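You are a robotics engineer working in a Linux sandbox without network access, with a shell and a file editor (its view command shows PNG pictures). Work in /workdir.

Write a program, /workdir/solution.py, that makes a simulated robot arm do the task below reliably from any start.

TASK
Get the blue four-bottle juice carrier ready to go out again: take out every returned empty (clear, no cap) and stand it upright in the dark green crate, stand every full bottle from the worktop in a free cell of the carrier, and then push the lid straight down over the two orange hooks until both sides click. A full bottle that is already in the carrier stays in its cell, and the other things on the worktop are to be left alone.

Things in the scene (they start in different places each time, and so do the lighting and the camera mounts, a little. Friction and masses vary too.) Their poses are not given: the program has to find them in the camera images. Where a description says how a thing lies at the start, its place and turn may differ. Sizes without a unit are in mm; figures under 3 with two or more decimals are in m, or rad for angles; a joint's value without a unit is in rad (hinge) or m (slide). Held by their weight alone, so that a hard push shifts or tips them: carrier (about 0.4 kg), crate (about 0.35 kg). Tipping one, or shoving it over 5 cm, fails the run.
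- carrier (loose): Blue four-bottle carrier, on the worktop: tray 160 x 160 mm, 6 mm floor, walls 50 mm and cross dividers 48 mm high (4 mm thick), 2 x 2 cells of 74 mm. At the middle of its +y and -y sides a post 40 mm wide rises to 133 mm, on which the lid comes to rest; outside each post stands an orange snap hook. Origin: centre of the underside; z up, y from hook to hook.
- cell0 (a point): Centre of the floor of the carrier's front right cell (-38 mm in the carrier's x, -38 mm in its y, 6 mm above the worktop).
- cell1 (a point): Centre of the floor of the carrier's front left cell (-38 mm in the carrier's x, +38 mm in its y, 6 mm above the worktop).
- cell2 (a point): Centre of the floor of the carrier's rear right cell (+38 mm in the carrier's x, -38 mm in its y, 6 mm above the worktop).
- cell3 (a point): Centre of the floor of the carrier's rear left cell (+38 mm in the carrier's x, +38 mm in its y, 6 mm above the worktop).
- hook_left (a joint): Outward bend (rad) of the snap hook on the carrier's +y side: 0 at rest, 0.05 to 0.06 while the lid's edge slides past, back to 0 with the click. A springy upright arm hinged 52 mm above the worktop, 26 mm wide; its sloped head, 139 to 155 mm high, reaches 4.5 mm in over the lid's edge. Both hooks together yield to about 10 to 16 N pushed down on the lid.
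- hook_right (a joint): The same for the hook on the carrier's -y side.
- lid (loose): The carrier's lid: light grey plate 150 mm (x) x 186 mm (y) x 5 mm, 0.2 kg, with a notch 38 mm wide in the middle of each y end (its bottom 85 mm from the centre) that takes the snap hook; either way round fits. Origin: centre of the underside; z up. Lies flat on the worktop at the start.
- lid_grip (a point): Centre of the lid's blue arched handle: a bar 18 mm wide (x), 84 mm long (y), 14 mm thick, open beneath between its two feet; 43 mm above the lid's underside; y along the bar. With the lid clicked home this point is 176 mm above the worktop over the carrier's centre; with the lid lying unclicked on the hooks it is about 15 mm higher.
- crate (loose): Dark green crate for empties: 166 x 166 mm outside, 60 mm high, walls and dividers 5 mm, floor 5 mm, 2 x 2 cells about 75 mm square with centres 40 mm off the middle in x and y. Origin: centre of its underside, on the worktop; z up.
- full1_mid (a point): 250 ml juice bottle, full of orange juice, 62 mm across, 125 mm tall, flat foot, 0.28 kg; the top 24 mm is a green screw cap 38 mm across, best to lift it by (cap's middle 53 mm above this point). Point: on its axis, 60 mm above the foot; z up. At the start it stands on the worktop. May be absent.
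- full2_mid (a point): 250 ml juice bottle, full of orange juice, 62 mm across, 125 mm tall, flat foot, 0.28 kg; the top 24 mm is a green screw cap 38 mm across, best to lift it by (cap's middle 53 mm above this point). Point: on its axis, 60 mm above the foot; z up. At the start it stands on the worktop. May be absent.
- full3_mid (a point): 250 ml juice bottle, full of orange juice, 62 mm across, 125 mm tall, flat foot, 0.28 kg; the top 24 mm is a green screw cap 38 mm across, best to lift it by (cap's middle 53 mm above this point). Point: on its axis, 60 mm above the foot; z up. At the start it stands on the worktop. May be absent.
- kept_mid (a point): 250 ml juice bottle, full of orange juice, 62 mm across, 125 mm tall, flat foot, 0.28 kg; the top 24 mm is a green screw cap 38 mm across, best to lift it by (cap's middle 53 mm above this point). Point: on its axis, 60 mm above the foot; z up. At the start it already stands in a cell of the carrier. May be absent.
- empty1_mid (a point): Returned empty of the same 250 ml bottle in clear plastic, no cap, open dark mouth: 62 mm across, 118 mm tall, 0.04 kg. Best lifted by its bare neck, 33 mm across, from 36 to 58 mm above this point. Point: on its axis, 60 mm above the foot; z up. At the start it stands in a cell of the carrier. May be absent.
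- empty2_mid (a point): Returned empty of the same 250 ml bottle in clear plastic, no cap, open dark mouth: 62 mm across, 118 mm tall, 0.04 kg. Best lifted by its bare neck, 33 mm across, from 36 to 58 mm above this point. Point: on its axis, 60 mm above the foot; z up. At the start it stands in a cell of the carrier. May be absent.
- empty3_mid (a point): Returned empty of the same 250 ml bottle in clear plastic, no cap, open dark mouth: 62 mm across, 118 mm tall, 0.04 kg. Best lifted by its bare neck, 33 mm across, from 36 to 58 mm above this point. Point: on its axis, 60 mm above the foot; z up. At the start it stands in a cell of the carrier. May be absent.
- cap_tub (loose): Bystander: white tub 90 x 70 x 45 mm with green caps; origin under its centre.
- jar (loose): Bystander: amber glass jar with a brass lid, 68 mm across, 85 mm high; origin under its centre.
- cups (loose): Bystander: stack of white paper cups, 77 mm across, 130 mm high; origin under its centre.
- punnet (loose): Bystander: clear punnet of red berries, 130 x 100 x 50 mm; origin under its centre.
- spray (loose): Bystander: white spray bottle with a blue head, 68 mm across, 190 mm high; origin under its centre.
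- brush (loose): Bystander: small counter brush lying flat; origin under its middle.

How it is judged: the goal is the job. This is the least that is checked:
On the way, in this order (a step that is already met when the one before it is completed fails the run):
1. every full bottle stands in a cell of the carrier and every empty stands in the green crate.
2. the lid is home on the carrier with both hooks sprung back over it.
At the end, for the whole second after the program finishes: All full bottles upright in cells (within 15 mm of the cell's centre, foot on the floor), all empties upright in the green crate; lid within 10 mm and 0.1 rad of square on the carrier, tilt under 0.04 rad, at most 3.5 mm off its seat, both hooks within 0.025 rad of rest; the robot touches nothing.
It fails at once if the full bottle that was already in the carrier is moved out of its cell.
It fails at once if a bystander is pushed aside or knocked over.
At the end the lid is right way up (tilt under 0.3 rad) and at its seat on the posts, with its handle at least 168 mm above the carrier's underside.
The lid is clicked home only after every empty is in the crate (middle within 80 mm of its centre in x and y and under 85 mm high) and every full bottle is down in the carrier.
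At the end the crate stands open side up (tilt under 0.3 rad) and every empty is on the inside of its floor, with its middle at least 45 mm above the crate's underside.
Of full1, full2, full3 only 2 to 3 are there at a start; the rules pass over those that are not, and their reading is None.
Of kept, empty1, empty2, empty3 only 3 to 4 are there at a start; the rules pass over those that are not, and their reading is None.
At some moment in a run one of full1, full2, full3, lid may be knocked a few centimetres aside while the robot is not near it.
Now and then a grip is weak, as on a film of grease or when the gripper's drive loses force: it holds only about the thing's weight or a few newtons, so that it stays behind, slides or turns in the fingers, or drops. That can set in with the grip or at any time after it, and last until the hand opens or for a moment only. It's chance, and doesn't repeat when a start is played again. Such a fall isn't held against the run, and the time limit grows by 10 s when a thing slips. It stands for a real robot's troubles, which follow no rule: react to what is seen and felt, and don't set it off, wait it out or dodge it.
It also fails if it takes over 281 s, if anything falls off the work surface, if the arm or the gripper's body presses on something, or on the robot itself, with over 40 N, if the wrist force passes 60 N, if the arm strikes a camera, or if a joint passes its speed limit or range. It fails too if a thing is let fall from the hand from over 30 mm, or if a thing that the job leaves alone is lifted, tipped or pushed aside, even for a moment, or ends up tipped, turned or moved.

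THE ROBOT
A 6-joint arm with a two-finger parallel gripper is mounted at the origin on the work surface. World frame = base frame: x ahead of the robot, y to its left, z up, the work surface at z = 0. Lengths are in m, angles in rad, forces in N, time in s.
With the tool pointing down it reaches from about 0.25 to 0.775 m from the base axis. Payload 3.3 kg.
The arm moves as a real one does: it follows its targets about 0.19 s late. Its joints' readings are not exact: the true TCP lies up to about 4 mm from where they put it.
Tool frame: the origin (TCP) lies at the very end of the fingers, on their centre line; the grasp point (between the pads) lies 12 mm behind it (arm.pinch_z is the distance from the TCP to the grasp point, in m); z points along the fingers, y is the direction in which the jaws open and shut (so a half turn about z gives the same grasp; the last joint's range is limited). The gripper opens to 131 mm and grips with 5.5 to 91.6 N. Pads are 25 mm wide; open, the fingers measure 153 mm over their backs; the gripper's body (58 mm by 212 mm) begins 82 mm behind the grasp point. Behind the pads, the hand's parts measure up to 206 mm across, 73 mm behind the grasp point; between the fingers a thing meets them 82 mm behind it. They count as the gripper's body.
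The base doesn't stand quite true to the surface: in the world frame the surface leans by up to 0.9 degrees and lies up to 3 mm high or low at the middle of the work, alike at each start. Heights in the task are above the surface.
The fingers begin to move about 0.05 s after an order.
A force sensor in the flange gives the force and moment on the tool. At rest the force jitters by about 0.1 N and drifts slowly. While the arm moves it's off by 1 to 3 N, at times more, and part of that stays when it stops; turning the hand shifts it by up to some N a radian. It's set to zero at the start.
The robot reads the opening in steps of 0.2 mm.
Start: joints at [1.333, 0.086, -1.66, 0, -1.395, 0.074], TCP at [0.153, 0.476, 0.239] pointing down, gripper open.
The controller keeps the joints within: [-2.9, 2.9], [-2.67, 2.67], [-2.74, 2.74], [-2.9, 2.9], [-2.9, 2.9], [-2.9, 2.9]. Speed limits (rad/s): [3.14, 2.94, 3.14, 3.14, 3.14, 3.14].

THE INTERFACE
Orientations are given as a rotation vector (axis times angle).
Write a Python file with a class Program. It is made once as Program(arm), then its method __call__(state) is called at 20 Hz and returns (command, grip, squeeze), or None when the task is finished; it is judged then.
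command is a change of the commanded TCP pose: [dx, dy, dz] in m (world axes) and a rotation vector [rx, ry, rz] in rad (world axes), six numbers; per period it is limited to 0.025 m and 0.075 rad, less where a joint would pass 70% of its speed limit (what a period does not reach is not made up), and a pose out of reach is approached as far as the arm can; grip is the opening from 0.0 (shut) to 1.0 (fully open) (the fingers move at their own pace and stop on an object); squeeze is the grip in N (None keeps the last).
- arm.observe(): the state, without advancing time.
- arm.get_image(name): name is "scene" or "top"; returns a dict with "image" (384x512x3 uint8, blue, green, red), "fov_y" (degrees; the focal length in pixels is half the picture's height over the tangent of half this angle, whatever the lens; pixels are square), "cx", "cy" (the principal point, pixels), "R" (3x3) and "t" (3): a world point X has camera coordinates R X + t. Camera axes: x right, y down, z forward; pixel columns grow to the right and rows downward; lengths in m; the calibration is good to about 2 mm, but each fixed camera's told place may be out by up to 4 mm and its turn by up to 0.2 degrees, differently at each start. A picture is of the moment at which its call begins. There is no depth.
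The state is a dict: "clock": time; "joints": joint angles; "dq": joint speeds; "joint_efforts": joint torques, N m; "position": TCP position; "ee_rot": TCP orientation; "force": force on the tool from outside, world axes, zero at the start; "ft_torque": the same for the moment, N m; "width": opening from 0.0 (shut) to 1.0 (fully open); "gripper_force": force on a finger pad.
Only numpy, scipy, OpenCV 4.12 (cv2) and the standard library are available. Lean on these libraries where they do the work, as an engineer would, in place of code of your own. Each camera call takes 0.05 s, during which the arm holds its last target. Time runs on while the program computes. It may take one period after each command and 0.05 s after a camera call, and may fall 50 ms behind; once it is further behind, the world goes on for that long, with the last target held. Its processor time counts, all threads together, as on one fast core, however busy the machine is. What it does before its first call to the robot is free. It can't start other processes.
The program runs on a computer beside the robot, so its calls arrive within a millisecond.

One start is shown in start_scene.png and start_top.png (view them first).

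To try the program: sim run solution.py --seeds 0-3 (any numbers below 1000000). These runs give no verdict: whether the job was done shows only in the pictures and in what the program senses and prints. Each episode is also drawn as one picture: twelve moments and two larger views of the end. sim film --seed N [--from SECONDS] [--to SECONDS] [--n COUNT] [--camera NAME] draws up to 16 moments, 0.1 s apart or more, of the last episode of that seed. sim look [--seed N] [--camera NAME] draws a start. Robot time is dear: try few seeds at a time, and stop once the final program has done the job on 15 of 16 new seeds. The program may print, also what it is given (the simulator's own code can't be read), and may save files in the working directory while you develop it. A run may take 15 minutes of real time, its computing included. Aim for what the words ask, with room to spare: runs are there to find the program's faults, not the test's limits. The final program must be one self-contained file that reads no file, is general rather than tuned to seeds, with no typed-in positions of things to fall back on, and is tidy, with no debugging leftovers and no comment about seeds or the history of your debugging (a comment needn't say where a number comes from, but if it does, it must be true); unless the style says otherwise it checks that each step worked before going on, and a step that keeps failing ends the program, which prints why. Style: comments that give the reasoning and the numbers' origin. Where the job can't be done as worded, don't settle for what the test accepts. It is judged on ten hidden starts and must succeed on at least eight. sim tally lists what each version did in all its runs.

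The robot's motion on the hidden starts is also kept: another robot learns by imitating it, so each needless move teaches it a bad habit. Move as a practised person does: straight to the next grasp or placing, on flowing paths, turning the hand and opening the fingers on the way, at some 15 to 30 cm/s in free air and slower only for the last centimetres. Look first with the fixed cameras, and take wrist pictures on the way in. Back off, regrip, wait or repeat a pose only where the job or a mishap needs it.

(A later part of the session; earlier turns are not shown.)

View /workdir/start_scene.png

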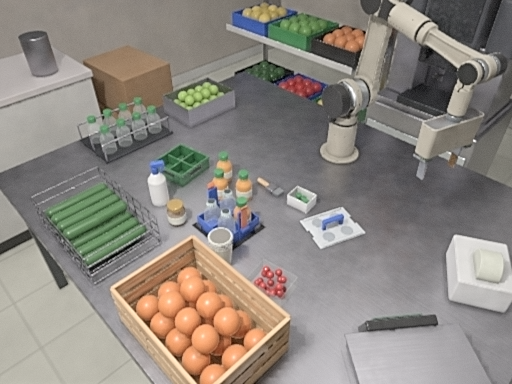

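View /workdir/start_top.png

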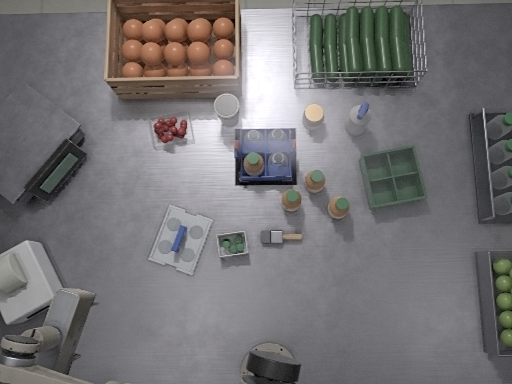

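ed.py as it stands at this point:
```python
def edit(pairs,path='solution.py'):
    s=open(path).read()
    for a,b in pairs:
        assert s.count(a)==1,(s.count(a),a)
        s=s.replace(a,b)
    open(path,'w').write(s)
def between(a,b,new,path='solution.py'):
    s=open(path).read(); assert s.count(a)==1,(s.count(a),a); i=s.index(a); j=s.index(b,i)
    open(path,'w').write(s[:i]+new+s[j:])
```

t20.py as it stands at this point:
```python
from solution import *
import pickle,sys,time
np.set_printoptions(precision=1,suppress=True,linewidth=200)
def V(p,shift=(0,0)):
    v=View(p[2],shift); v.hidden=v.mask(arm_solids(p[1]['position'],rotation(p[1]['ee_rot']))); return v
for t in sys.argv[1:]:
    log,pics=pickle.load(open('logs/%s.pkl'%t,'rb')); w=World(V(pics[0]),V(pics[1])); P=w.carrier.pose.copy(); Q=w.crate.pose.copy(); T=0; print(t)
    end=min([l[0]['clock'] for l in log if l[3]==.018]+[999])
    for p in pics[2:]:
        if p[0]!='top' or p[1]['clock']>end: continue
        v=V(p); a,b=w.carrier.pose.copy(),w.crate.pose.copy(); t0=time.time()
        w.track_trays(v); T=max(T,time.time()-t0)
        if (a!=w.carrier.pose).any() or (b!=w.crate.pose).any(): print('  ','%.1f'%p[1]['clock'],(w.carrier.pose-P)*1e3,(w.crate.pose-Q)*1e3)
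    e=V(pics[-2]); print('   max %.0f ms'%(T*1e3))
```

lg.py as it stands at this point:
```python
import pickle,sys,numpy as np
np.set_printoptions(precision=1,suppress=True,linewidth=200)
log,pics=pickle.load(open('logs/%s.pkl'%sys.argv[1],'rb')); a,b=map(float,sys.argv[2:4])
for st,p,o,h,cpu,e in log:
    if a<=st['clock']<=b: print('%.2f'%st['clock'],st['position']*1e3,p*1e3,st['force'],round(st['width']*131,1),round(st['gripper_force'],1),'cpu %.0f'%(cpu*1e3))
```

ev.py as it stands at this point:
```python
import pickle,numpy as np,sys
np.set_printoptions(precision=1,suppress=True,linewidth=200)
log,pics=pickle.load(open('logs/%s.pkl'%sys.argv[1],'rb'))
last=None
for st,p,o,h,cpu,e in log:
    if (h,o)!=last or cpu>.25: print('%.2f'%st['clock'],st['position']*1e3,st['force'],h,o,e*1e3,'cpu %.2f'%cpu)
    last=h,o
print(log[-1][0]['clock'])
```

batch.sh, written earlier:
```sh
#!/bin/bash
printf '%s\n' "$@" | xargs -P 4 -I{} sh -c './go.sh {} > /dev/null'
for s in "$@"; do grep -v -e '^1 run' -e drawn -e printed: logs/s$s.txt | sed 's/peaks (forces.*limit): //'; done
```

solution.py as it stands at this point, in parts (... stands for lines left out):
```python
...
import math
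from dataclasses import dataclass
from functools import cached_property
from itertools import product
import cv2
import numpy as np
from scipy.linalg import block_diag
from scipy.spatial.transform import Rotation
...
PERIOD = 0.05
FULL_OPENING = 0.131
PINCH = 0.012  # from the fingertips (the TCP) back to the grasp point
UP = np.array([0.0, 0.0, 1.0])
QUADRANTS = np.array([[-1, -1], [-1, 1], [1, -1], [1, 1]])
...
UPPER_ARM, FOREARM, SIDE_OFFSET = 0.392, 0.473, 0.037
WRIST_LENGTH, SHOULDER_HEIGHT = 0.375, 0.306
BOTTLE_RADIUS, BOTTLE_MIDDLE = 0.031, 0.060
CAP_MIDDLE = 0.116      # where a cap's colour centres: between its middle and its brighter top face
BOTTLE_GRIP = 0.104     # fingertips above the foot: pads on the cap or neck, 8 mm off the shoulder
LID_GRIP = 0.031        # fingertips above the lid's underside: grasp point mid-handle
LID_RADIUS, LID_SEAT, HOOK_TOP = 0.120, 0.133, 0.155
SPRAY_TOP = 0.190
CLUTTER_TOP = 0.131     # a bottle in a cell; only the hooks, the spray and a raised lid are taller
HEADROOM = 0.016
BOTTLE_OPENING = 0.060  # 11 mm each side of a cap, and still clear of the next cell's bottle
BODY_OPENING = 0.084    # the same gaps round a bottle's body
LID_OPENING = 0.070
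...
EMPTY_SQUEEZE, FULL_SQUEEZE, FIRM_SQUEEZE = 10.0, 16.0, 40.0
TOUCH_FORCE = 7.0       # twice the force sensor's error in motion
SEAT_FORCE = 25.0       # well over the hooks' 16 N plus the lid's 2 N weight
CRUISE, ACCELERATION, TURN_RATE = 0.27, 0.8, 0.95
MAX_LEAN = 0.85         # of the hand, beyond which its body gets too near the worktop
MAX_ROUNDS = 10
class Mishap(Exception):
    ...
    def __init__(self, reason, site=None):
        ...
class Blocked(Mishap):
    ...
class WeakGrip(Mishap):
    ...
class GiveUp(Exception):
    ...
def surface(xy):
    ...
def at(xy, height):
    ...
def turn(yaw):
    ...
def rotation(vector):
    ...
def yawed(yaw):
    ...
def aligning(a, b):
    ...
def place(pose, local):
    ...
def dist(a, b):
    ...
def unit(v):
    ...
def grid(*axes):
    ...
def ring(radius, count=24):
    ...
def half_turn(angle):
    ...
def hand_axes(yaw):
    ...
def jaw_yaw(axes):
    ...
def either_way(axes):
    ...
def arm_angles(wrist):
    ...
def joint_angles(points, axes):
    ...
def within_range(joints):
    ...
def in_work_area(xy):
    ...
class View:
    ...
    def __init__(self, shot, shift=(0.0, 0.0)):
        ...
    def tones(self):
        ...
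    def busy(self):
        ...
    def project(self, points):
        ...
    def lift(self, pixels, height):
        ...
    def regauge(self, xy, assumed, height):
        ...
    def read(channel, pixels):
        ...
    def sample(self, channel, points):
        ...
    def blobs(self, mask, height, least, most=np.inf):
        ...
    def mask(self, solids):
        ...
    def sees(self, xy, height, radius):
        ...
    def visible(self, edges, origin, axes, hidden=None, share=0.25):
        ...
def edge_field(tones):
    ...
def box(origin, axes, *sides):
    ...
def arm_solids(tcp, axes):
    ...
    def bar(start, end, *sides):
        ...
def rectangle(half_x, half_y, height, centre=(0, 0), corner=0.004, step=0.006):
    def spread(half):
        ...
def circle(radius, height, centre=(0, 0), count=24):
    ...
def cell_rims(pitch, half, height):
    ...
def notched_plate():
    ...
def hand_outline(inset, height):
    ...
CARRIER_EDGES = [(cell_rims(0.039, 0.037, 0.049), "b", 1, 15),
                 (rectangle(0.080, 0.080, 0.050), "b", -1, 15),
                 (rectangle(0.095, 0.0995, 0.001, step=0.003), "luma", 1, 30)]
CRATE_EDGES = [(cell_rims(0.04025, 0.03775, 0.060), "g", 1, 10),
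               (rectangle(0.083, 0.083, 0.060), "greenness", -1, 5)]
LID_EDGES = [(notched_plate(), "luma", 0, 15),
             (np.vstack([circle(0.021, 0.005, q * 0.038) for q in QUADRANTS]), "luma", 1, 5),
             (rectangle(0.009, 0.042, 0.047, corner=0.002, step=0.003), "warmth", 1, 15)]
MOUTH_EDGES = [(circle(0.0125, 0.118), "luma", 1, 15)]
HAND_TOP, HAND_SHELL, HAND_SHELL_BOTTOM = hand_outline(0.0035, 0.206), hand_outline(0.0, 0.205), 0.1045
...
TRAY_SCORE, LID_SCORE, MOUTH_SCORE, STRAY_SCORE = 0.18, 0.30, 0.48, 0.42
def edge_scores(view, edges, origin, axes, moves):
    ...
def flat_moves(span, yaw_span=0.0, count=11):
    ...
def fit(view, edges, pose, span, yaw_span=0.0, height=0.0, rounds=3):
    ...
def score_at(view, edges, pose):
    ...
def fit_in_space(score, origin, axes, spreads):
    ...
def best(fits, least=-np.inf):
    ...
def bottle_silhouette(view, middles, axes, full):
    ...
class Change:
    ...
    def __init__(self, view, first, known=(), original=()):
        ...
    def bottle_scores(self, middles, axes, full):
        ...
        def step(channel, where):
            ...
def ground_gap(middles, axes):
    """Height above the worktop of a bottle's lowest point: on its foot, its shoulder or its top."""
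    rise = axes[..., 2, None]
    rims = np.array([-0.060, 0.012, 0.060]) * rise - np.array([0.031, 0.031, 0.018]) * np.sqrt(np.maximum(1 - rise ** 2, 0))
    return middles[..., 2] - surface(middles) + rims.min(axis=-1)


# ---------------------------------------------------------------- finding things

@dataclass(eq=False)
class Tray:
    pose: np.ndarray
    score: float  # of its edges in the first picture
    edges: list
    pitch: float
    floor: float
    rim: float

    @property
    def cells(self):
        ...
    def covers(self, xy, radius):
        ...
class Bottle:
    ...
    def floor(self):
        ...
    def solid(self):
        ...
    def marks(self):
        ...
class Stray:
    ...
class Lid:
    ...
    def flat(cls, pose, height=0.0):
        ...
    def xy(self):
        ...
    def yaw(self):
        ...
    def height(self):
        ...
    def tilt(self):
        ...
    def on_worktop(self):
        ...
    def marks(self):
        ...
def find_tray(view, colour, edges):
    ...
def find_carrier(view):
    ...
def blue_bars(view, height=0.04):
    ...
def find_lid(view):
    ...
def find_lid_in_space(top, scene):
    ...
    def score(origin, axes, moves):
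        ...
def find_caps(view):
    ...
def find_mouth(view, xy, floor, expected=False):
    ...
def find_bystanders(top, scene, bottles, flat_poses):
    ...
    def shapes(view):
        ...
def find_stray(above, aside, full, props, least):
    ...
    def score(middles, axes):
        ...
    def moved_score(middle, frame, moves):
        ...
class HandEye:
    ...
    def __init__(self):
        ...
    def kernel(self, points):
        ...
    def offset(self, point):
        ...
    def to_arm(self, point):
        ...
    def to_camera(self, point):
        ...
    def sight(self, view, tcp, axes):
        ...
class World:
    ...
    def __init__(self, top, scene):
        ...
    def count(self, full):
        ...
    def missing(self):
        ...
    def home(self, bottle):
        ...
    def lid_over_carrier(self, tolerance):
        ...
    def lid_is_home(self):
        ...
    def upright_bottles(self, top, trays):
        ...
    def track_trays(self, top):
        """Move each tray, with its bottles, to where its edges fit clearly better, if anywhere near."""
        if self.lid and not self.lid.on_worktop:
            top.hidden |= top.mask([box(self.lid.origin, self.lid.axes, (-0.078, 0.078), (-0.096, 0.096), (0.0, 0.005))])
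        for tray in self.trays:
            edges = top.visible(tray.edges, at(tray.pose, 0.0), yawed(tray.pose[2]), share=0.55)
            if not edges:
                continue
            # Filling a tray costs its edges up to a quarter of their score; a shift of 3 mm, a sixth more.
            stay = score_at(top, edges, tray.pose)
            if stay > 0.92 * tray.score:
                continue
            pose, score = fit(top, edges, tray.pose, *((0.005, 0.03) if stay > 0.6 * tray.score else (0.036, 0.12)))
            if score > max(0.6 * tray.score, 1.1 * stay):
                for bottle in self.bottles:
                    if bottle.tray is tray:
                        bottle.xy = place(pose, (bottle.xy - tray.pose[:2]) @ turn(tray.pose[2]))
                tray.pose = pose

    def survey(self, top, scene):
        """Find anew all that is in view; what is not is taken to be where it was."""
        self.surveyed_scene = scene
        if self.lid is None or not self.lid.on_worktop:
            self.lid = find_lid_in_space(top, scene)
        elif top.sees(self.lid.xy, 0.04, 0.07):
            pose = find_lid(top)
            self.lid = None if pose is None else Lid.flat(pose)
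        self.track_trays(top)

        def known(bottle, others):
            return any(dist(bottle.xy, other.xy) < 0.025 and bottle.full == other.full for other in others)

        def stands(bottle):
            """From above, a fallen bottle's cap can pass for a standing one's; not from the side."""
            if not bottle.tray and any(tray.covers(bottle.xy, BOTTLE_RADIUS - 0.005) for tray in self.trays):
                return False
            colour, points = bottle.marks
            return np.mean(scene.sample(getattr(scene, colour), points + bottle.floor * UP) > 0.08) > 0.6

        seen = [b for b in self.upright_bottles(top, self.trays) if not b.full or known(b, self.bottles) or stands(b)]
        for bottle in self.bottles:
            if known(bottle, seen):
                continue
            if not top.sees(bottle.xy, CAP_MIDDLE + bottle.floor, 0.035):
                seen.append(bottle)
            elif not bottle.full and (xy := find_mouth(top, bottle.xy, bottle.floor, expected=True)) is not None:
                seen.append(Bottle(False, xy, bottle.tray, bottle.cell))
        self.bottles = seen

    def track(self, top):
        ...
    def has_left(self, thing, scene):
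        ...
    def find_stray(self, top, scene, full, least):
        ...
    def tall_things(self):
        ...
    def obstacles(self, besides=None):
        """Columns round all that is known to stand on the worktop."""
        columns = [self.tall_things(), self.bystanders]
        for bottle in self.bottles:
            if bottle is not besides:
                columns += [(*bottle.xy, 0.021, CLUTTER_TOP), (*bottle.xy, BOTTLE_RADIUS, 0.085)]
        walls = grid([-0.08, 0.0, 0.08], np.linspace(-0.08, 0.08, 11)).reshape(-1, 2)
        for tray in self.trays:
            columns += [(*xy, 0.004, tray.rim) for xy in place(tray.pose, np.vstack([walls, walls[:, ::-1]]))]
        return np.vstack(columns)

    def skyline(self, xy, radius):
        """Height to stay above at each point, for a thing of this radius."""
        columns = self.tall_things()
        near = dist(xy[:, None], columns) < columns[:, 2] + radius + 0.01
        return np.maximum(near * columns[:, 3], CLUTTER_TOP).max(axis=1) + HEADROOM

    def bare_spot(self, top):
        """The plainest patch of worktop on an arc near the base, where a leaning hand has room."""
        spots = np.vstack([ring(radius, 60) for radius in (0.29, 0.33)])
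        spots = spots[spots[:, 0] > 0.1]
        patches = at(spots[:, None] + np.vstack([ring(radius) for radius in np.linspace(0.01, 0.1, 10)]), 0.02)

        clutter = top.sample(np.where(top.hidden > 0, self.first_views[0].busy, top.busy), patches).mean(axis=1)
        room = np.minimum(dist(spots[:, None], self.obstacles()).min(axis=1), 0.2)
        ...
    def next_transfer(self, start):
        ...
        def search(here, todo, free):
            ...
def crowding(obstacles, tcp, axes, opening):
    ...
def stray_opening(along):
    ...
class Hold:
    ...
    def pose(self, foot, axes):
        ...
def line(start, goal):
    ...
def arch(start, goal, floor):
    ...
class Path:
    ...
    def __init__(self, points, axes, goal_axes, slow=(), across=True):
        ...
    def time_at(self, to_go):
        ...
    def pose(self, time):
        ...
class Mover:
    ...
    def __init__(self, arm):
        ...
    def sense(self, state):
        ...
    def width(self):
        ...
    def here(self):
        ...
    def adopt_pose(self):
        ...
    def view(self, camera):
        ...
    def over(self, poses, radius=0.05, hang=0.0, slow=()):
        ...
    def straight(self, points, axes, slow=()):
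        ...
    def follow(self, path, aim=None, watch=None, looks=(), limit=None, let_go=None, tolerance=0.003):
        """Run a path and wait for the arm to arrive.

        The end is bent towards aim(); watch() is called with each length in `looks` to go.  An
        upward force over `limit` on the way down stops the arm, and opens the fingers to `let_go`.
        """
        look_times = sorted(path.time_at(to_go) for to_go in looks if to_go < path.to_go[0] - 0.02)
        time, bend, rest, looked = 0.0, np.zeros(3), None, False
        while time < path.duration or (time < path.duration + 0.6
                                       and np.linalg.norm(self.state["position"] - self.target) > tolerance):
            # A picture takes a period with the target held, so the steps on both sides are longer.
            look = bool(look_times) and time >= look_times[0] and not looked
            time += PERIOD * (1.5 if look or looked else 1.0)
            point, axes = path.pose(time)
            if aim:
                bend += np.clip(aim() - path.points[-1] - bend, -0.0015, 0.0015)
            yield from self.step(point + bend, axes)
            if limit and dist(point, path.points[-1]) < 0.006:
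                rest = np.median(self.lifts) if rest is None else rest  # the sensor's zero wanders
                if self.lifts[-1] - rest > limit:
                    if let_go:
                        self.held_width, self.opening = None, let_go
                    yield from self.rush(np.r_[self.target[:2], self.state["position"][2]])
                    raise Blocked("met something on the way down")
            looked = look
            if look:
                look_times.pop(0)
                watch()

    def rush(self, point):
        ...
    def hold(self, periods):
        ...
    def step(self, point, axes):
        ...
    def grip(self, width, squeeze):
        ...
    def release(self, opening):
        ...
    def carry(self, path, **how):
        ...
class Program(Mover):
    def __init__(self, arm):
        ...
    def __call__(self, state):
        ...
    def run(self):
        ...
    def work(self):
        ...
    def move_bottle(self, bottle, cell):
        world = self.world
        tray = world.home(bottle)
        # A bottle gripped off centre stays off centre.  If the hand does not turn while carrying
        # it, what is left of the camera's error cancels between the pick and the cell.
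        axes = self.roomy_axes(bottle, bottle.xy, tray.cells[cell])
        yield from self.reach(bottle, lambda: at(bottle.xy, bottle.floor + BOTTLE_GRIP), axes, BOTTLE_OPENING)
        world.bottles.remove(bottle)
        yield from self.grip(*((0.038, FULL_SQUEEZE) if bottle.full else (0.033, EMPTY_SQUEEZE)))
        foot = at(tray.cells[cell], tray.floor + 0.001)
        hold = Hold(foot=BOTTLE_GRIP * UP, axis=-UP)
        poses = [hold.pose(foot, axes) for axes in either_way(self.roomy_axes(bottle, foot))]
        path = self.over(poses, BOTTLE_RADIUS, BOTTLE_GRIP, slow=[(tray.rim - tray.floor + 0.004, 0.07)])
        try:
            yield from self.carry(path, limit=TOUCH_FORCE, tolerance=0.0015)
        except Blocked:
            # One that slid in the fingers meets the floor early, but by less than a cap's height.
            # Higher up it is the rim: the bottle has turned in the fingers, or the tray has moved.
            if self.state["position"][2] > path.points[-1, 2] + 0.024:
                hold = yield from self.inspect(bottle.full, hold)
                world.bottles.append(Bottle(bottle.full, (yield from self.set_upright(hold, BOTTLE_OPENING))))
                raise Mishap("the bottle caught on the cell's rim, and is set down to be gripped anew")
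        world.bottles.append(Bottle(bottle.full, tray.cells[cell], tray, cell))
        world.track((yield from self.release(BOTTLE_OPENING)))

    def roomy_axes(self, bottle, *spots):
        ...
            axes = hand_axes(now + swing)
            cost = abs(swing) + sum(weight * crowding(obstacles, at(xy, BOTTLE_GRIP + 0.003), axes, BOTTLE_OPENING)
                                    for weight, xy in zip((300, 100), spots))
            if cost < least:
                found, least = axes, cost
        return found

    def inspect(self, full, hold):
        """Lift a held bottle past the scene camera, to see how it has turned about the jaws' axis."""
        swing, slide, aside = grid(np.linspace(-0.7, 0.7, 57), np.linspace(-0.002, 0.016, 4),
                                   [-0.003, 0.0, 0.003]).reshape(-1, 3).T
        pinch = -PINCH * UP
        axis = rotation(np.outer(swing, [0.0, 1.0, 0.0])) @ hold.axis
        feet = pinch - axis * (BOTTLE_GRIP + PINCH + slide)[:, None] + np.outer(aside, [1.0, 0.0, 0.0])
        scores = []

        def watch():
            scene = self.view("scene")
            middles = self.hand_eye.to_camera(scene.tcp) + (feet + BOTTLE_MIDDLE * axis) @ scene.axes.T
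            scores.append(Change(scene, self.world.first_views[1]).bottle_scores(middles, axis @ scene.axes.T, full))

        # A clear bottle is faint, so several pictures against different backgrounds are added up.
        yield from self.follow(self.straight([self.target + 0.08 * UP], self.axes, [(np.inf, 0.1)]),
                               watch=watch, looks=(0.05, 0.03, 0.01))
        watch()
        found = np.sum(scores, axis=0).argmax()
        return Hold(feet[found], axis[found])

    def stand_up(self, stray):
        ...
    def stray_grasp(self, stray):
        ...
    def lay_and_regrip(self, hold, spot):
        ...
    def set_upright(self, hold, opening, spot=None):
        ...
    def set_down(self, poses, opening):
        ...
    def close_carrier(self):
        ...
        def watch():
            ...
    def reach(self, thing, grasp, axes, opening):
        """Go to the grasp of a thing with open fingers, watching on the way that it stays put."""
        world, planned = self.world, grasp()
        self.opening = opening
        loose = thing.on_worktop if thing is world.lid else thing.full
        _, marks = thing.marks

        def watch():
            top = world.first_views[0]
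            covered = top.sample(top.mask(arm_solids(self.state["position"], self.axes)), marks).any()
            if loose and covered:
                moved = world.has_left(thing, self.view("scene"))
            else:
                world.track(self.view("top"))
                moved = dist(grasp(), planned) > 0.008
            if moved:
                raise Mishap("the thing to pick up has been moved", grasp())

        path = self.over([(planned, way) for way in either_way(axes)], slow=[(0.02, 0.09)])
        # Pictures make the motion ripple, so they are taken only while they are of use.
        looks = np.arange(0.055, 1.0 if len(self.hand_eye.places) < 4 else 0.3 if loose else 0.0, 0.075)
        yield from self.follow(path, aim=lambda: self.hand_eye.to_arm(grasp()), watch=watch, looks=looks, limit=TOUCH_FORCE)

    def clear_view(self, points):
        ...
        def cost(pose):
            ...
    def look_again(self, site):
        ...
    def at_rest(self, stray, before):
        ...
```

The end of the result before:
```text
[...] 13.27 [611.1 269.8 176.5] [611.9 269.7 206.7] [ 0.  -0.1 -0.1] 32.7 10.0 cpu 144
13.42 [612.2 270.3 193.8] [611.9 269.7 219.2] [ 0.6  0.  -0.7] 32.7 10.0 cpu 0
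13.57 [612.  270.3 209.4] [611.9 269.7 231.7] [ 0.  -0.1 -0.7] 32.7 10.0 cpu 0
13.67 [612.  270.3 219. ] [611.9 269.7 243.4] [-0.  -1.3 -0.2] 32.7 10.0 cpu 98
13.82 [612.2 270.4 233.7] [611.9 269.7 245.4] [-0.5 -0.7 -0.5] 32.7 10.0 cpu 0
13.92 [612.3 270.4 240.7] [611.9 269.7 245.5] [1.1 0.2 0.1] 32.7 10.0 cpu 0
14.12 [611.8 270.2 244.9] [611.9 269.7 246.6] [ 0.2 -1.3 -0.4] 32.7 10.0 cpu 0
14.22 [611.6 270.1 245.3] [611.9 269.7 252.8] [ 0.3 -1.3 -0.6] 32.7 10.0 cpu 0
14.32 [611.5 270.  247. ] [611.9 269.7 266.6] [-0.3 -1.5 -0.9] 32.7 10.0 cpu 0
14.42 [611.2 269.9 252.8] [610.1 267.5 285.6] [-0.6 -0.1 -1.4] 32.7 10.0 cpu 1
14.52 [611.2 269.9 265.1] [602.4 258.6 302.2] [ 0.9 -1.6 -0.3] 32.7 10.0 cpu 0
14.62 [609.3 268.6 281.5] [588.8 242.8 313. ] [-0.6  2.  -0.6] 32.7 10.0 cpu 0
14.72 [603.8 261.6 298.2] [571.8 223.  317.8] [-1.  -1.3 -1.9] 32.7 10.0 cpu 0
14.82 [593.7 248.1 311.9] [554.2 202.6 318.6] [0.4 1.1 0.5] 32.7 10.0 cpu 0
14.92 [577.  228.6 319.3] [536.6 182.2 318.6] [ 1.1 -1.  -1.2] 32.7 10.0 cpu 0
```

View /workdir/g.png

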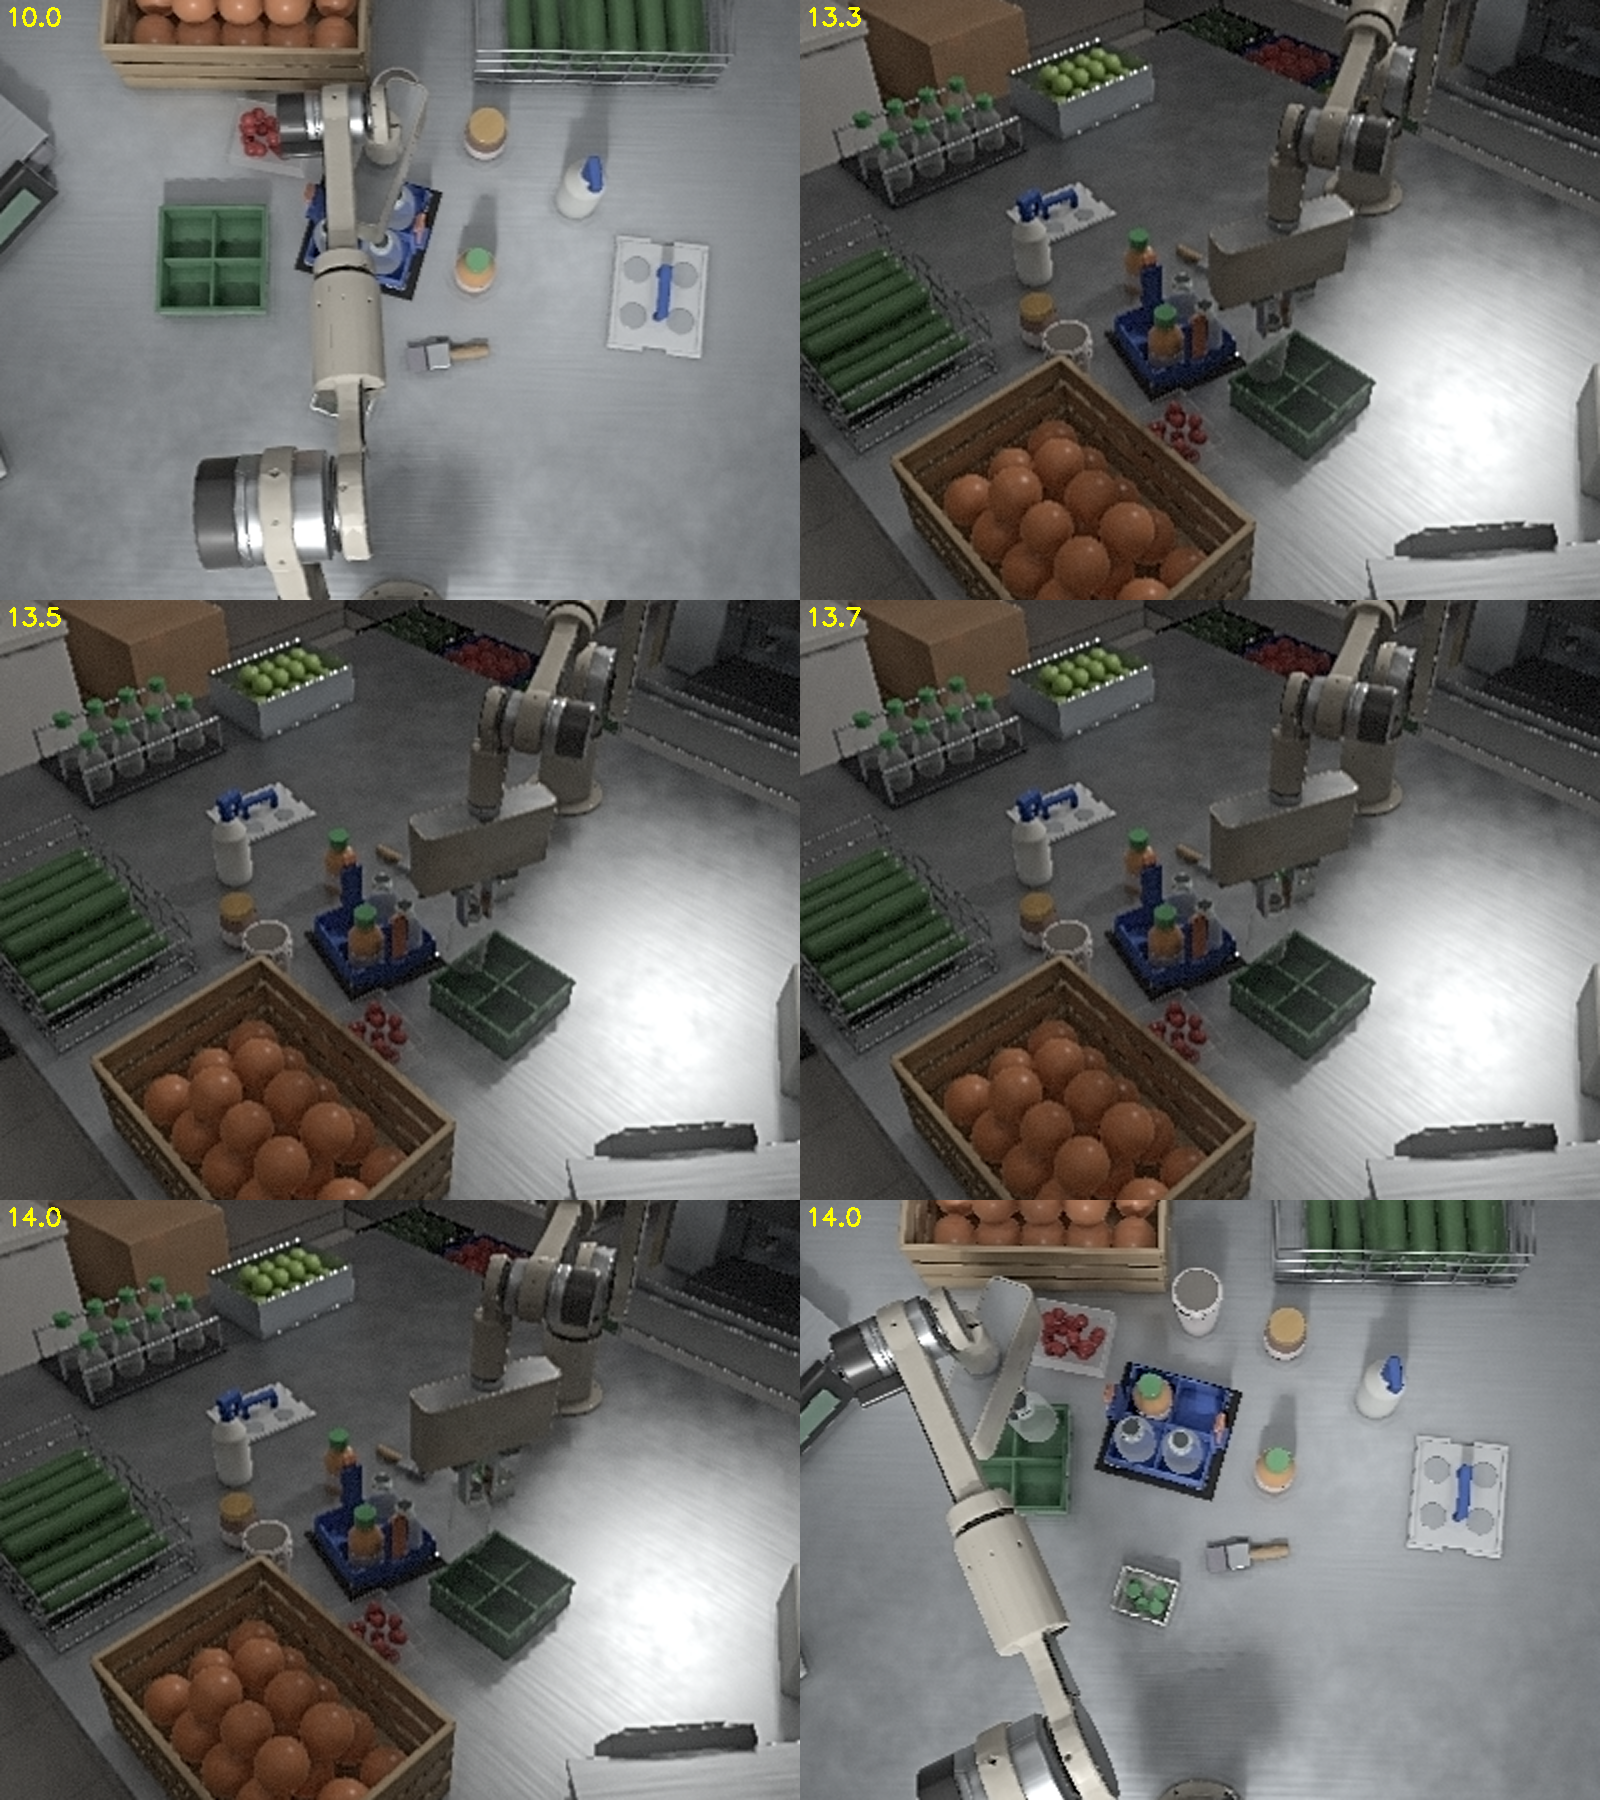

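```bash
cd /workdir && python - <<'E'
from ed import *
edit([('''            edges = top.visible(tray.edges, at(tray.pose, 0.0), yawed(tray.pose[2]), share=0.55)
            if not edges:
                continue
''','''            edges, plain = (top.visible(tray.edges, at(tray.pose, 0.0), yawed(tray.pose[2]), share=share)
                            for share in (0.2, 0.55))
            if not edges:
                continue
'''),
('''            if score > max(0.6 * tray.score, 1.1 * stay):''','''            if score > (max(0.6 * tray.score, 1.1 * stay) if plain else max(0.7 * tray.score, 1.5 * stay)):''')])
E
python t20.py s0 s1 s3 s4 s6 s7 s8 s9 r0 r3 r4 r6 r9 r10 r11 r12 r2 r8 s16 s17 s18 s19 | grep -v max
```

```text
s0
s1
   41.6 [-2.4  2.8 12.2] [0. 0. 0.]
s3
s4
s6
   18.4 [0. 0. 0.] [-3.6 -5.6 -4.4]
   19.7 [0. 0. 0.] [-0.8  1.6  0. ]
   23.3 [-0.3  4.1 -1.1] [-0.8  1.6  0. ]
s7
   32.7 [-8.  -3.6 -8.9] [0. 0. 0.]
s8
s9
r0
   52.3 [ -7.2   0.8 -44.4] [0. 0. 0.]
r3
   13.2 [-3.6  2.8  4.4] [0. 0. 0.]
r4
r6
   6.7 [ 0.7  3.9 -5.6] [0. 0. 0.]
   24.5 [  2.3  11.9 -72.2] [ 8.4 -6.4  4.4]
   26.0 [  2.3  11.9 -72.2] [-0.4  0.   4.4]
r9
r10
   21.6 [ 5.6 -2.  35.6] [0. 0. 0.]
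   31.8 [ 3.  -1.  58.9] [0. 0. 0.]
r11
r12
   16.5 [ 14.4   1.6 133.3] [0. 0. 0.]
   22.1 [ 12.1   0.7 110. ] [ 14.4  13.6 -26.7]
   26.7 [ 12.1   0.7 110. ] [  9.2  -2.8 -53.3]
r2
   13.7 [-12. -28. 120.] [0. 0. 0.]
r8
s16
s17
s18
   10.0 [ -6.4  -8.  -31.1] [0. 0. 0.]
   30.6 [ -6.4  -8.  -31.1] [  2.   -1.6 -12.2]
   34.2 [ -6.4  -8.  -31.1] [ -2.8  -8.  -12.2]
   36.3 [ -6.4  -8.  -31.1] [  1.6  -0.8 -25.6]
s19
```

```bash
cd /workdir && python - <<'E'
from ed import *
between('        for tray in self.trays:\n            edges, plain','    def survey(','''        for tray in self.trays:
            edges, plain = (top.visible(tray.edges, at(tray.pose, 0.0), yawed(tray.pose[2]), share=share)
                            for share in (0.2, 0.55))
            # A glimpse past the hand shows a large shift of the carrier; the crate's edges are too faint.
            if not plain and not (edges and tray is self.carrier):
                continue
            # Filling a tray costs its edges up to a quarter of their score; a shift of 3 mm, a sixth more.
            stay = score_at(top, edges, tray.pose)
            gain = 1.5 if not plain else 1.25 if tray is self.crate else 0.9 if tray.glimpsed else 1.1
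            if gain * stay > 1.05 * tray.score:
                continue
            pose, score = fit(top, edges, tray.pose, *((0.005, 0.03) if stay > 0.6 * tray.score else (0.036, 0.12)))
            if score > max(gain * stay, (0.6 if plain else 0.7) * tray.score):
                for bottle in self.bottles:
                    if bottle.tray is tray:
                        bottle.xy = place(pose, (bottle.xy - tray.pose[:2]) @ turn(tray.pose[2]))
                tray.pose, tray.glimpsed = pose, not plain

''')
edit([('''    rim: float
''','''    rim: float
    glimpsed: bool = False  # the pose is from a partial view, and is to be refined
'''),
('''        foot = at(tray.cells[cell], tray.floor + 0.001)
        hold = Hold(foot=BOTTLE_GRIP * UP, axis=-UP)
        poses = [hold.pose(foot, axes) for axes in either_way(self.roomy_axes(bottle, foot))]
''','''
        def goal():
            return at(tray.cells[cell], tray.floor + 0.001 + BOTTLE_GRIP)

        poses = [(goal(), axes) for axes in either_way(self.roomy_axes(bottle, tray.cells[cell]))]
'''),
('''            yield from self.carry(path, limit=TOUCH_FORCE, tolerance=0.0015)
''','''            yield from self.carry(path, aim=lambda: self.hand_eye.to_arm(goal()), limit=TOUCH_FORCE, tolerance=0.0015,
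                                  watch=lambda: world.track_trays(self.view("top")), looks=[0.2] if bottle.full else [])
'''),
('self.inspect(bottle.full, hold)','self.inspect(bottle.full)'),
('''    def inspect(self, full, hold):''','''    def inspect(self, full):'''),
('''[0.0, 1.0, 0.0])) @ hold.axis''','''[0.0, 1.0, 0.0])) @ -UP'''),
('''                moved = dist(grasp(), planned) > 0.008
''','''                moved = dist(grasp(), planned) > (0.008 if loose else 0.015)
'''),
('''        looks = np.arange(0.055, 1.0 if len(self.hand_eye.places) < 4 else 0.3 if loose else 0.0, 0.075)
''','''        looks = np.arange(0.055, 1.0 if len(self.hand_eye.places) < 4 else 0.3 if loose else 0.06, 0.075)
'''),
('''        while time < path.duration or (time < path.duration + 0.6
                                       and np.linalg.norm(self.state["position"] - self.target) > tolerance):''','''        while time < path.duration or (time < path.duration + 0.6
                                       and np.linalg.norm(self.state["position"] - self.target) > tolerance):'''),
('bend += np.clip(aim() - path.points[-1] - bend, -0.0015, 0.0015)','bend += np.clip(aim() - path.points[-1] - bend, -0.002, 0.002)'),
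('''            if limit and dist(point, path.points[-1]) < 0.006:''','''            if limit and dist(point, path.points[-1]) < 0.006:'''),
])
E
python t20.py s1 s6 s7 r0 r3 r6 r10 r12 r2 s16 s17 s18 s19 | grep -v max; ./batch.sh 18 20 21 22
```

```text
s1
   41.6 [-2.4  2.8 12.2] [0. 0. 0.]
s6
   23.3 [-0.3  4.1 -1.1] [0. 0. 0.]
   24.4 [-0.   3.7 -3.3] [0. 0. 0.]
s7
   32.7 [-8.  -3.6 -8.9] [0. 0. 0.]
r0
   52.3 [ -7.2   0.8 -44.4] [0. 0. 0.]
r3
   13.2 [-3.6  2.8  4.4] [0. 0. 0.]
r6
   6.7 [ 0.7  3.9 -5.6] [0. 0. 0.]
   24.5 [  2.3  11.9 -72.2] [0. 0. 0.]
r10
   21.6 [ 5.6 -2.  35.6] [0. 0. 0.]
   31.8 [ 3.  -1.  58.9] [0. 0. 0.]
r12
   16.5 [ 14.4   1.6 133.3] [0. 0. 0.]
   22.1 [ 12.1   0.7 110. ] [0. 0. 0.]
   26.7 [ 12.1   0.7 110. ] [  9.2  -2.8 -53.3]
r2
   13.7 [-12. -28. 120.] [0. 0. 0.]
   17.8 [-13.  -26.1 115.6] [0. 0. 0.]
s16
s17
s18
   10.0 [ -6.4  -8.  -31.1] [0. 0. 0.]
   14.0 [ -6.3  -8.8 -41.1] [0. 0. 0.]
s19
seed 18: ran (60.72 s, 0.42 s of it while the program computed)
  {'wrist_N': 26.53, 'joint_speed': 0.29}
    10.4 s: the grip has gone weak
    11.2 s: the grip has gone weak
    21.6 s: the bottle caught on the cell's rim, and is set down to be gripped anew
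    done: the bottles are exchanged and the lid is seen to be home
    lid [0.2 0.4] h 131.4 tilt 0.015 yaw -0.004 stock {True: 2, False: 3} eye [0.9 2.1 0. ] 41
seed 20: ran (43.84 s, 0.29 s of it while the program computed)
  {'wrist_N': 25.31, 'joint_speed': 0.25}
    done: the bottles are exchanged and the lid is seen to be home
    lid [-0.1  0. ] h 132.3 tilt 0.004 yaw 0.006 stock {True: 3, False: 3} eye [ 1.5 -3.8  0. ] 30
seed 21: ran (45.94 s, 0.29 s of it while the program computed)
  {'wrist_N': 25.11, 'joint_speed': 0.26}
    4.5 s: it slipped out of the fingers
    8.5 s: it slipped out of the fingers
    done: the bottles are exchanged and the lid is seen to be home
    lid [ 1.6 -0.4] h 135.0 tilt 0.004 yaw 0.012 stock {True: 3, False: 2} eye [5.3 4.8 0. ] 34
seed 22: ran (55.28 s, 0.28 s of it while the program computed)
  {'wrist_N': 26.29, 'joint_speed': 0.33}
    done: the bottles are exchanged and the lid is seen to be home
    lid [-0.7 -2.1] h 133.7 tilt 0.031 yaw 0.002 stock {True: 4, False: 3} eye [ 1.1 -0.8  0. ] 38
```

```bash
cd /workdir && python t20.py s18 s20 s21 s22; python lg.py s18 9.2 12.6; python ev.py s18 | head -14
```

```text
s18
   10.0 [ -6.4  -8.  -40. ] [0. 0. 0.]
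   15.8 [ -5.6  -8.8 -46.7] [0. 0. 0.]
   21.5 [ -5.6  -8.8 -46.7] [  3.1  -3.8 -33.3]
   max 31 ms
s20
   max 19 ms
s21
   max 33 ms
s22
   max 34 ms
9.20 [681.   67.1 192. ] [671.5  34.2 161.5] [ 1.  -1.4  0.2] 60.0 0.0 cpu 0
9.25 [677.5  58.1 189.6] [671.   31.6 146.3] [-1.2  0.8  2.2] 60.0 0.0 cpu 45
9.35 [673.8  44.  177.7] [671.   31.5 138. ] [ 0.5 -1.2  1.1] 60.0 0.0 cpu 0
9.40 [672.4  39.4 170.4] [671.   31.5 131.5] [-1.4 -0.7 -1.5] 60.0 0.0 cpu 0
9.45 [671.8  36.2 163.4] [671.   31.5 126.2] [-1.  -1.9  0.3] 60.0 0.0 cpu 0
9.50 [671.5  34.  156.3] [671.   31.5 121.6] [-0.  -0.4  0.3] 60.0 0.0 cpu 1
9.55 [671.2  32.7 149. ] [671.   31.5 117.3] [-0.6 -0.7  0.8] 60.0 0.0 cpu 0
9.60 [671.1  32.  141.7] [671.   31.5 113.8] [-1.7 -0.6  1.5] 60.0 0.0 cpu 1
9.65 [671.   31.7 134.8] [671.   31.5 111.4] [ 1.5 -0.7  1. ] 60.0 0.0 cpu 1
9.70 [671.   31.7 128.6] [671.   31.5 110.2] [ 0.4 -0.8 -0.4] 60.0 0.0 cpu 0
9.75 [671.   31.7 123.2] [671.   31.5 109.9] [-0.6 -1.  -0.2] 60.0 0.0 cpu 0
9.80 [670.9  31.7 118.8] [671.   31.5 109.9] [-0.2  1.  -0.7] 60.0 0.0 cpu 0
9.85 [670.8  31.7 115.6] [671.   31.5 109.9] [-0.2 -0.2  0. ] 60.0 0.0 cpu 0
9.90 [670.8  31.7 113.5] [671.   31.5 109.9] [ 0.  -0.7  0.2] 60.0 0.0 cpu 0
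9.95 [670.9  31.7 112.3] [671.   31.5 109.9] [ 0.2 -0.2  0.7] 60.0 0.0 cpu 0
10.00 [671.1  31.7 111.8] [671.   31.5 109.9] [ 0.3 -0.3  0.7] 60.0 0.0 cpu 57
10.10 [671.4  31.7 111.4] [671.   31.5 109.9] [-0.2 -0.1  0.9] 45.6 0.0 cpu 0
10.15 [671.4  31.7 111.2] [671.   31.5 109.9] [-0.4 -0.2  1.1] 34.7 0.1 cpu 0
10.20 [671.4  31.7 111.1] [671.   31.5 109.9] [-0.3 -0.4  2.2] 32.7 10.0 cpu 0
10.25 [671.4  31.7 111.1] [671.   31.5 110.1] [-0.4 -0.3  2.9] 32.7 10.0 cpu 9
10.30 [671.4  31.7 111.1] [671.   31.5 111. ] [-0.5 -0.1  2.9] 32.7 10.0 cpu 0
10.35 [671.5  31.7 111.1] [671.   31.5 113.2] [-0.5 -0.2  3. ] 32.7 10.0 cpu 2
10.40 [671.4  31.7 111. ] [671.   31.5 109.9] [-0.1 -0.4  0.9] 32.9 2.3 cpu 0
10.45 [671.4  31.7 111. ] [671.   31.5 109.9] [-0.1 -0.2  0.6] 32.9 1.1 cpu 0
10.50 [671.4  31.7 111. ] [671.   31.5 109.9] [ 0.2 -0.   0.5] 37.9 0.0 cpu 0
10.55 [671.4  31.7 111. ] [671.   31.5 109.9] [-0.1  0.1  0.6] 43.8 0.0 cpu 0
10.60 [671.4  31.7 111. ] [671.   31.5 109.9] [0.  0.1 0.4] 45.8 0.0 cpu 1
10.65 [671.4  31.7 111. ] [671.   31.5 109.9] [-0.1  0.2  0.6] 46.6 0.0 cpu 0
10.70 [671.3  31.7 110.8] [671.   31.5 109.9] [0.4 0.4 0.5] 46.9 0.0 cpu 1
10.75 [671.3  31.5 110.7] [671.   31.5 109.9] [ 0.4  0.4 -0. ] 46.9 0.0 cpu 0
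10.80 [671.2  31.4 110.5] [671.   31.5 109.9] [0.4 0.4 0.2] 46.9 0.0 cpu 0
10.85 [671.1  31.4 110.3] [671.   31.5 109.9] [0.1 0.4 0.5] 46.9 0.0 cpu 0
10.90 [671.   31.4 110.2] [671.   31.5 109.9] [0.2 0.3 0.8] 46.9 0.0 cpu 0
10.95 [670.9  31.4 110.2] [671.   31.5 109.9] [0.1 0.4 0.8] 46.9 0.0 cpu 35
11.05 [671.   31.3 110.2] [671.   31.5 109.9] [0.8 0.3 0.9] 32.7 5.9 cpu 1
11.10 [671.   31.4 110.2] [671.   31.5 110.1] [0.4 0.2 0.7] 32.5 10.0 cpu 0
11.15 [671.   31.4 110.2] [671.   31.5 111. ] [0.3 0.3 0.7] 32.5 10.0 cpu 0
11.20 [671.   31.4 110.2] [671.   31.5 113.2] [0.3 0.4 0.8] 32.5 10.0 cpu 1
11.25 [671.   31.3 110.2] [671.   31.5 109.9] [0.3 0.3 0.9] 32.7 8.4 cpu 0
11.30 [671.   31.3 110.2] [671.   31.5 109.9] [0.3 0.3 0.9] 32.7 7.2 cpu 0
11.35 [671.   31.4 110.2] [671.   31.5 109.9] [0.  0.1 0.9] 37.7 0.0 cpu 0
11.40 [670.9  31.5 110.2] [671.   31.5 109.9] [-0.1  0.2  0.8] 43.8 0.0 cpu 0
11.45 [670.9  31.5 110.2] [671.   31.5 109.9] [0.2 0.2 0.8] 45.8 0.0 cpu 0
11.50 [670.9  31.5 110.2] [671.   31.5 109.9] [0.1 0.3 0.7] 46.6 0.0 cpu 0
11.55 [670.9  31.5 110.2] [671.   31.5 109.9] [0.2 0.3 0.5] 46.9 0.0 cpu 0
11.60 [670.9  31.5 110.2] [671.   31.5 109.9] [0.1 0.2 0.7] 46.9 0.0 cpu 0
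11.65 [670.9  31.5 110.2] [671.   31.5 109.9] [0.  0.3 0.8] 46.9 0.0 cpu 0
11.70 [670.9  31.5 110.2] [671.   31.5 109.9] [-0.1  0.3  0.8] 46.9 0.0 cpu 0
11.75 [670.9  31.5 110.2] [671.   31.5 109.9] [-0.   0.4  0.5] 46.9 0.0 cpu 1
11.80 [670.9  31.5 110.2] [671.   31.5 109.9] [-0.1  0.2  0.6] 46.9 0.0 cpu 39
11.90 [670.9  31.5 110.2] [671.   31.5 109.9] [0.6 0.1 0.9] 32.7 5.9 cpu 0
11.95 [670.9  31.5 110.2] [671.   31.5 110.1] [ 0.1 -0.   0.5] 32.5 10.0 cpu 0
12.00 [670.9  31.5 110.2] [671.   31.5 111. ] [-0.1  0.2  0.5] 32.5 10.0 cpu 1
12.05 [670.9  31.5 110.2] [671.   31.5 113.2] [0.  0.  0.6] 32.5 10.0 cpu 0
12.10 [670.9  31.5 110.2] [671.   31.5 117.2] [-0.   0.1  0.4] 32.5 10.0 cpu 0
12.15 [670.9  31.5 110.2] [671.   31.5 123.1] [-0.3  0.   0.6] 32.5 10.0 cpu 0
12.20 [670.9  31.5 110.2] [671.   31.5 131.1] [-0.  -0.   0.4] 32.5 10.0 cpu 0
12.25 [670.4  31.5 110.5] [671.   31.5 141.1] [ 0.3 -0.6 -1.6] 32.5 10.0 cpu 0
12.30 [669.2  31.4 112.7] [671.   31.5 152.8] [-1.  -0.9 -2.6] 32.5 10.0 cpu 0
12.35 [668.7  31.4 117.7] [671.   31.5 165.6] [-0.5 -1.  -3.1] 32.5 10.0 cpu 0
12.40 [669.1  31.5 125.6] [671.   31.5 179. ] [-0.9  1.3 -2.9] 32.5 10.0 cpu 0
12.45 [669.8  31.6 135.6] [671.   31.5 192.5] [-0.6  0.6 -0.7] 32.5 10.0 cpu 0
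12.50 [670.6  31.6 146.9] [671.   31.5 206. ] [-0.4 -0.7 -1.8] 32.5 10.0 cpu 0
12.55 [671.   31.7 158.9] [671.   31.5 219.1] [-1.2 -1.9 -3.7] 32.5 10.0 cpu 0
12.60 [671.2  31.7 171.4] [671.   31.5 231.4] [-0.9  0.2 -2.1] 32.5 10.0 cpu 0
0.00 [153.3 475.7 238.1] [0. 0. 0.] None 0.06 [1.4 2.4 0. ] cpu 0.37
4.10 [ 489.4 -231.   105.4] [ 0.4 -0.3 -0.1] None 0.0 [2.1 2.7 0. ] cpu 0.00
4.35 [ 489.8 -231.2  104. ] [-0.  -0.9  4.4] 0.038 0.0 [2.1 2.7 0. ] cpu 0.01
8.15 [689.  106.8 112.4] [-0.4  0.3 -2.5] None 0.06 [0.4 2.2 0. ] cpu 0.00
9.95 [670.9  31.7 112.3] [ 0.2 -0.2  0.7] None 0.0 [0.9 2.5 0. ] cpu 0.00
10.25 [671.4  31.7 111.1] [-0.4 -0.3  2.9] 0.033 0.0 [0.9 2.5 0. ] cpu 0.01
10.40 [671.4  31.7 111. ] [-0.1 -0.4  0.9] None 0.047 [0.9 2.5 0. ] cpu 0.00
10.90 [671.   31.4 110.2] [0.2 0.3 0.8] None 0.0 [0.9 2.5 0. ] cpu 0.00
11.10 [671.   31.4 110.2] [0.4 0.2 0.7] 0.033 0.0 [1.  2.6 0. ] cpu 0.00
11.25 [671.   31.3 110.2] [0.3 0.3 0.9] None 0.047 [1.  2.6 0. ] cpu 0.00
11.75 [670.9  31.5 110.2] [-0.   0.4  0.5] None 0.0 [1.  2.6 0. ] cpu 0.00
11.95 [670.9  31.5 110.2] [ 0.1 -0.   0.5] 0.033 0.0 [1.  2.6 0. ] cpu 0.00
21.45 [ 231.5 -172.4  105.5] [ 0.5 -0.1  1.3] None 0.06 [1.1 2.3 0. ] cpu 0.00
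25.10 [ 233.9 -168.9  105.6] [ 0.5 -0.5 -0.1] None 0.0 [1.  2.5 0. ] cpu 0.00
```

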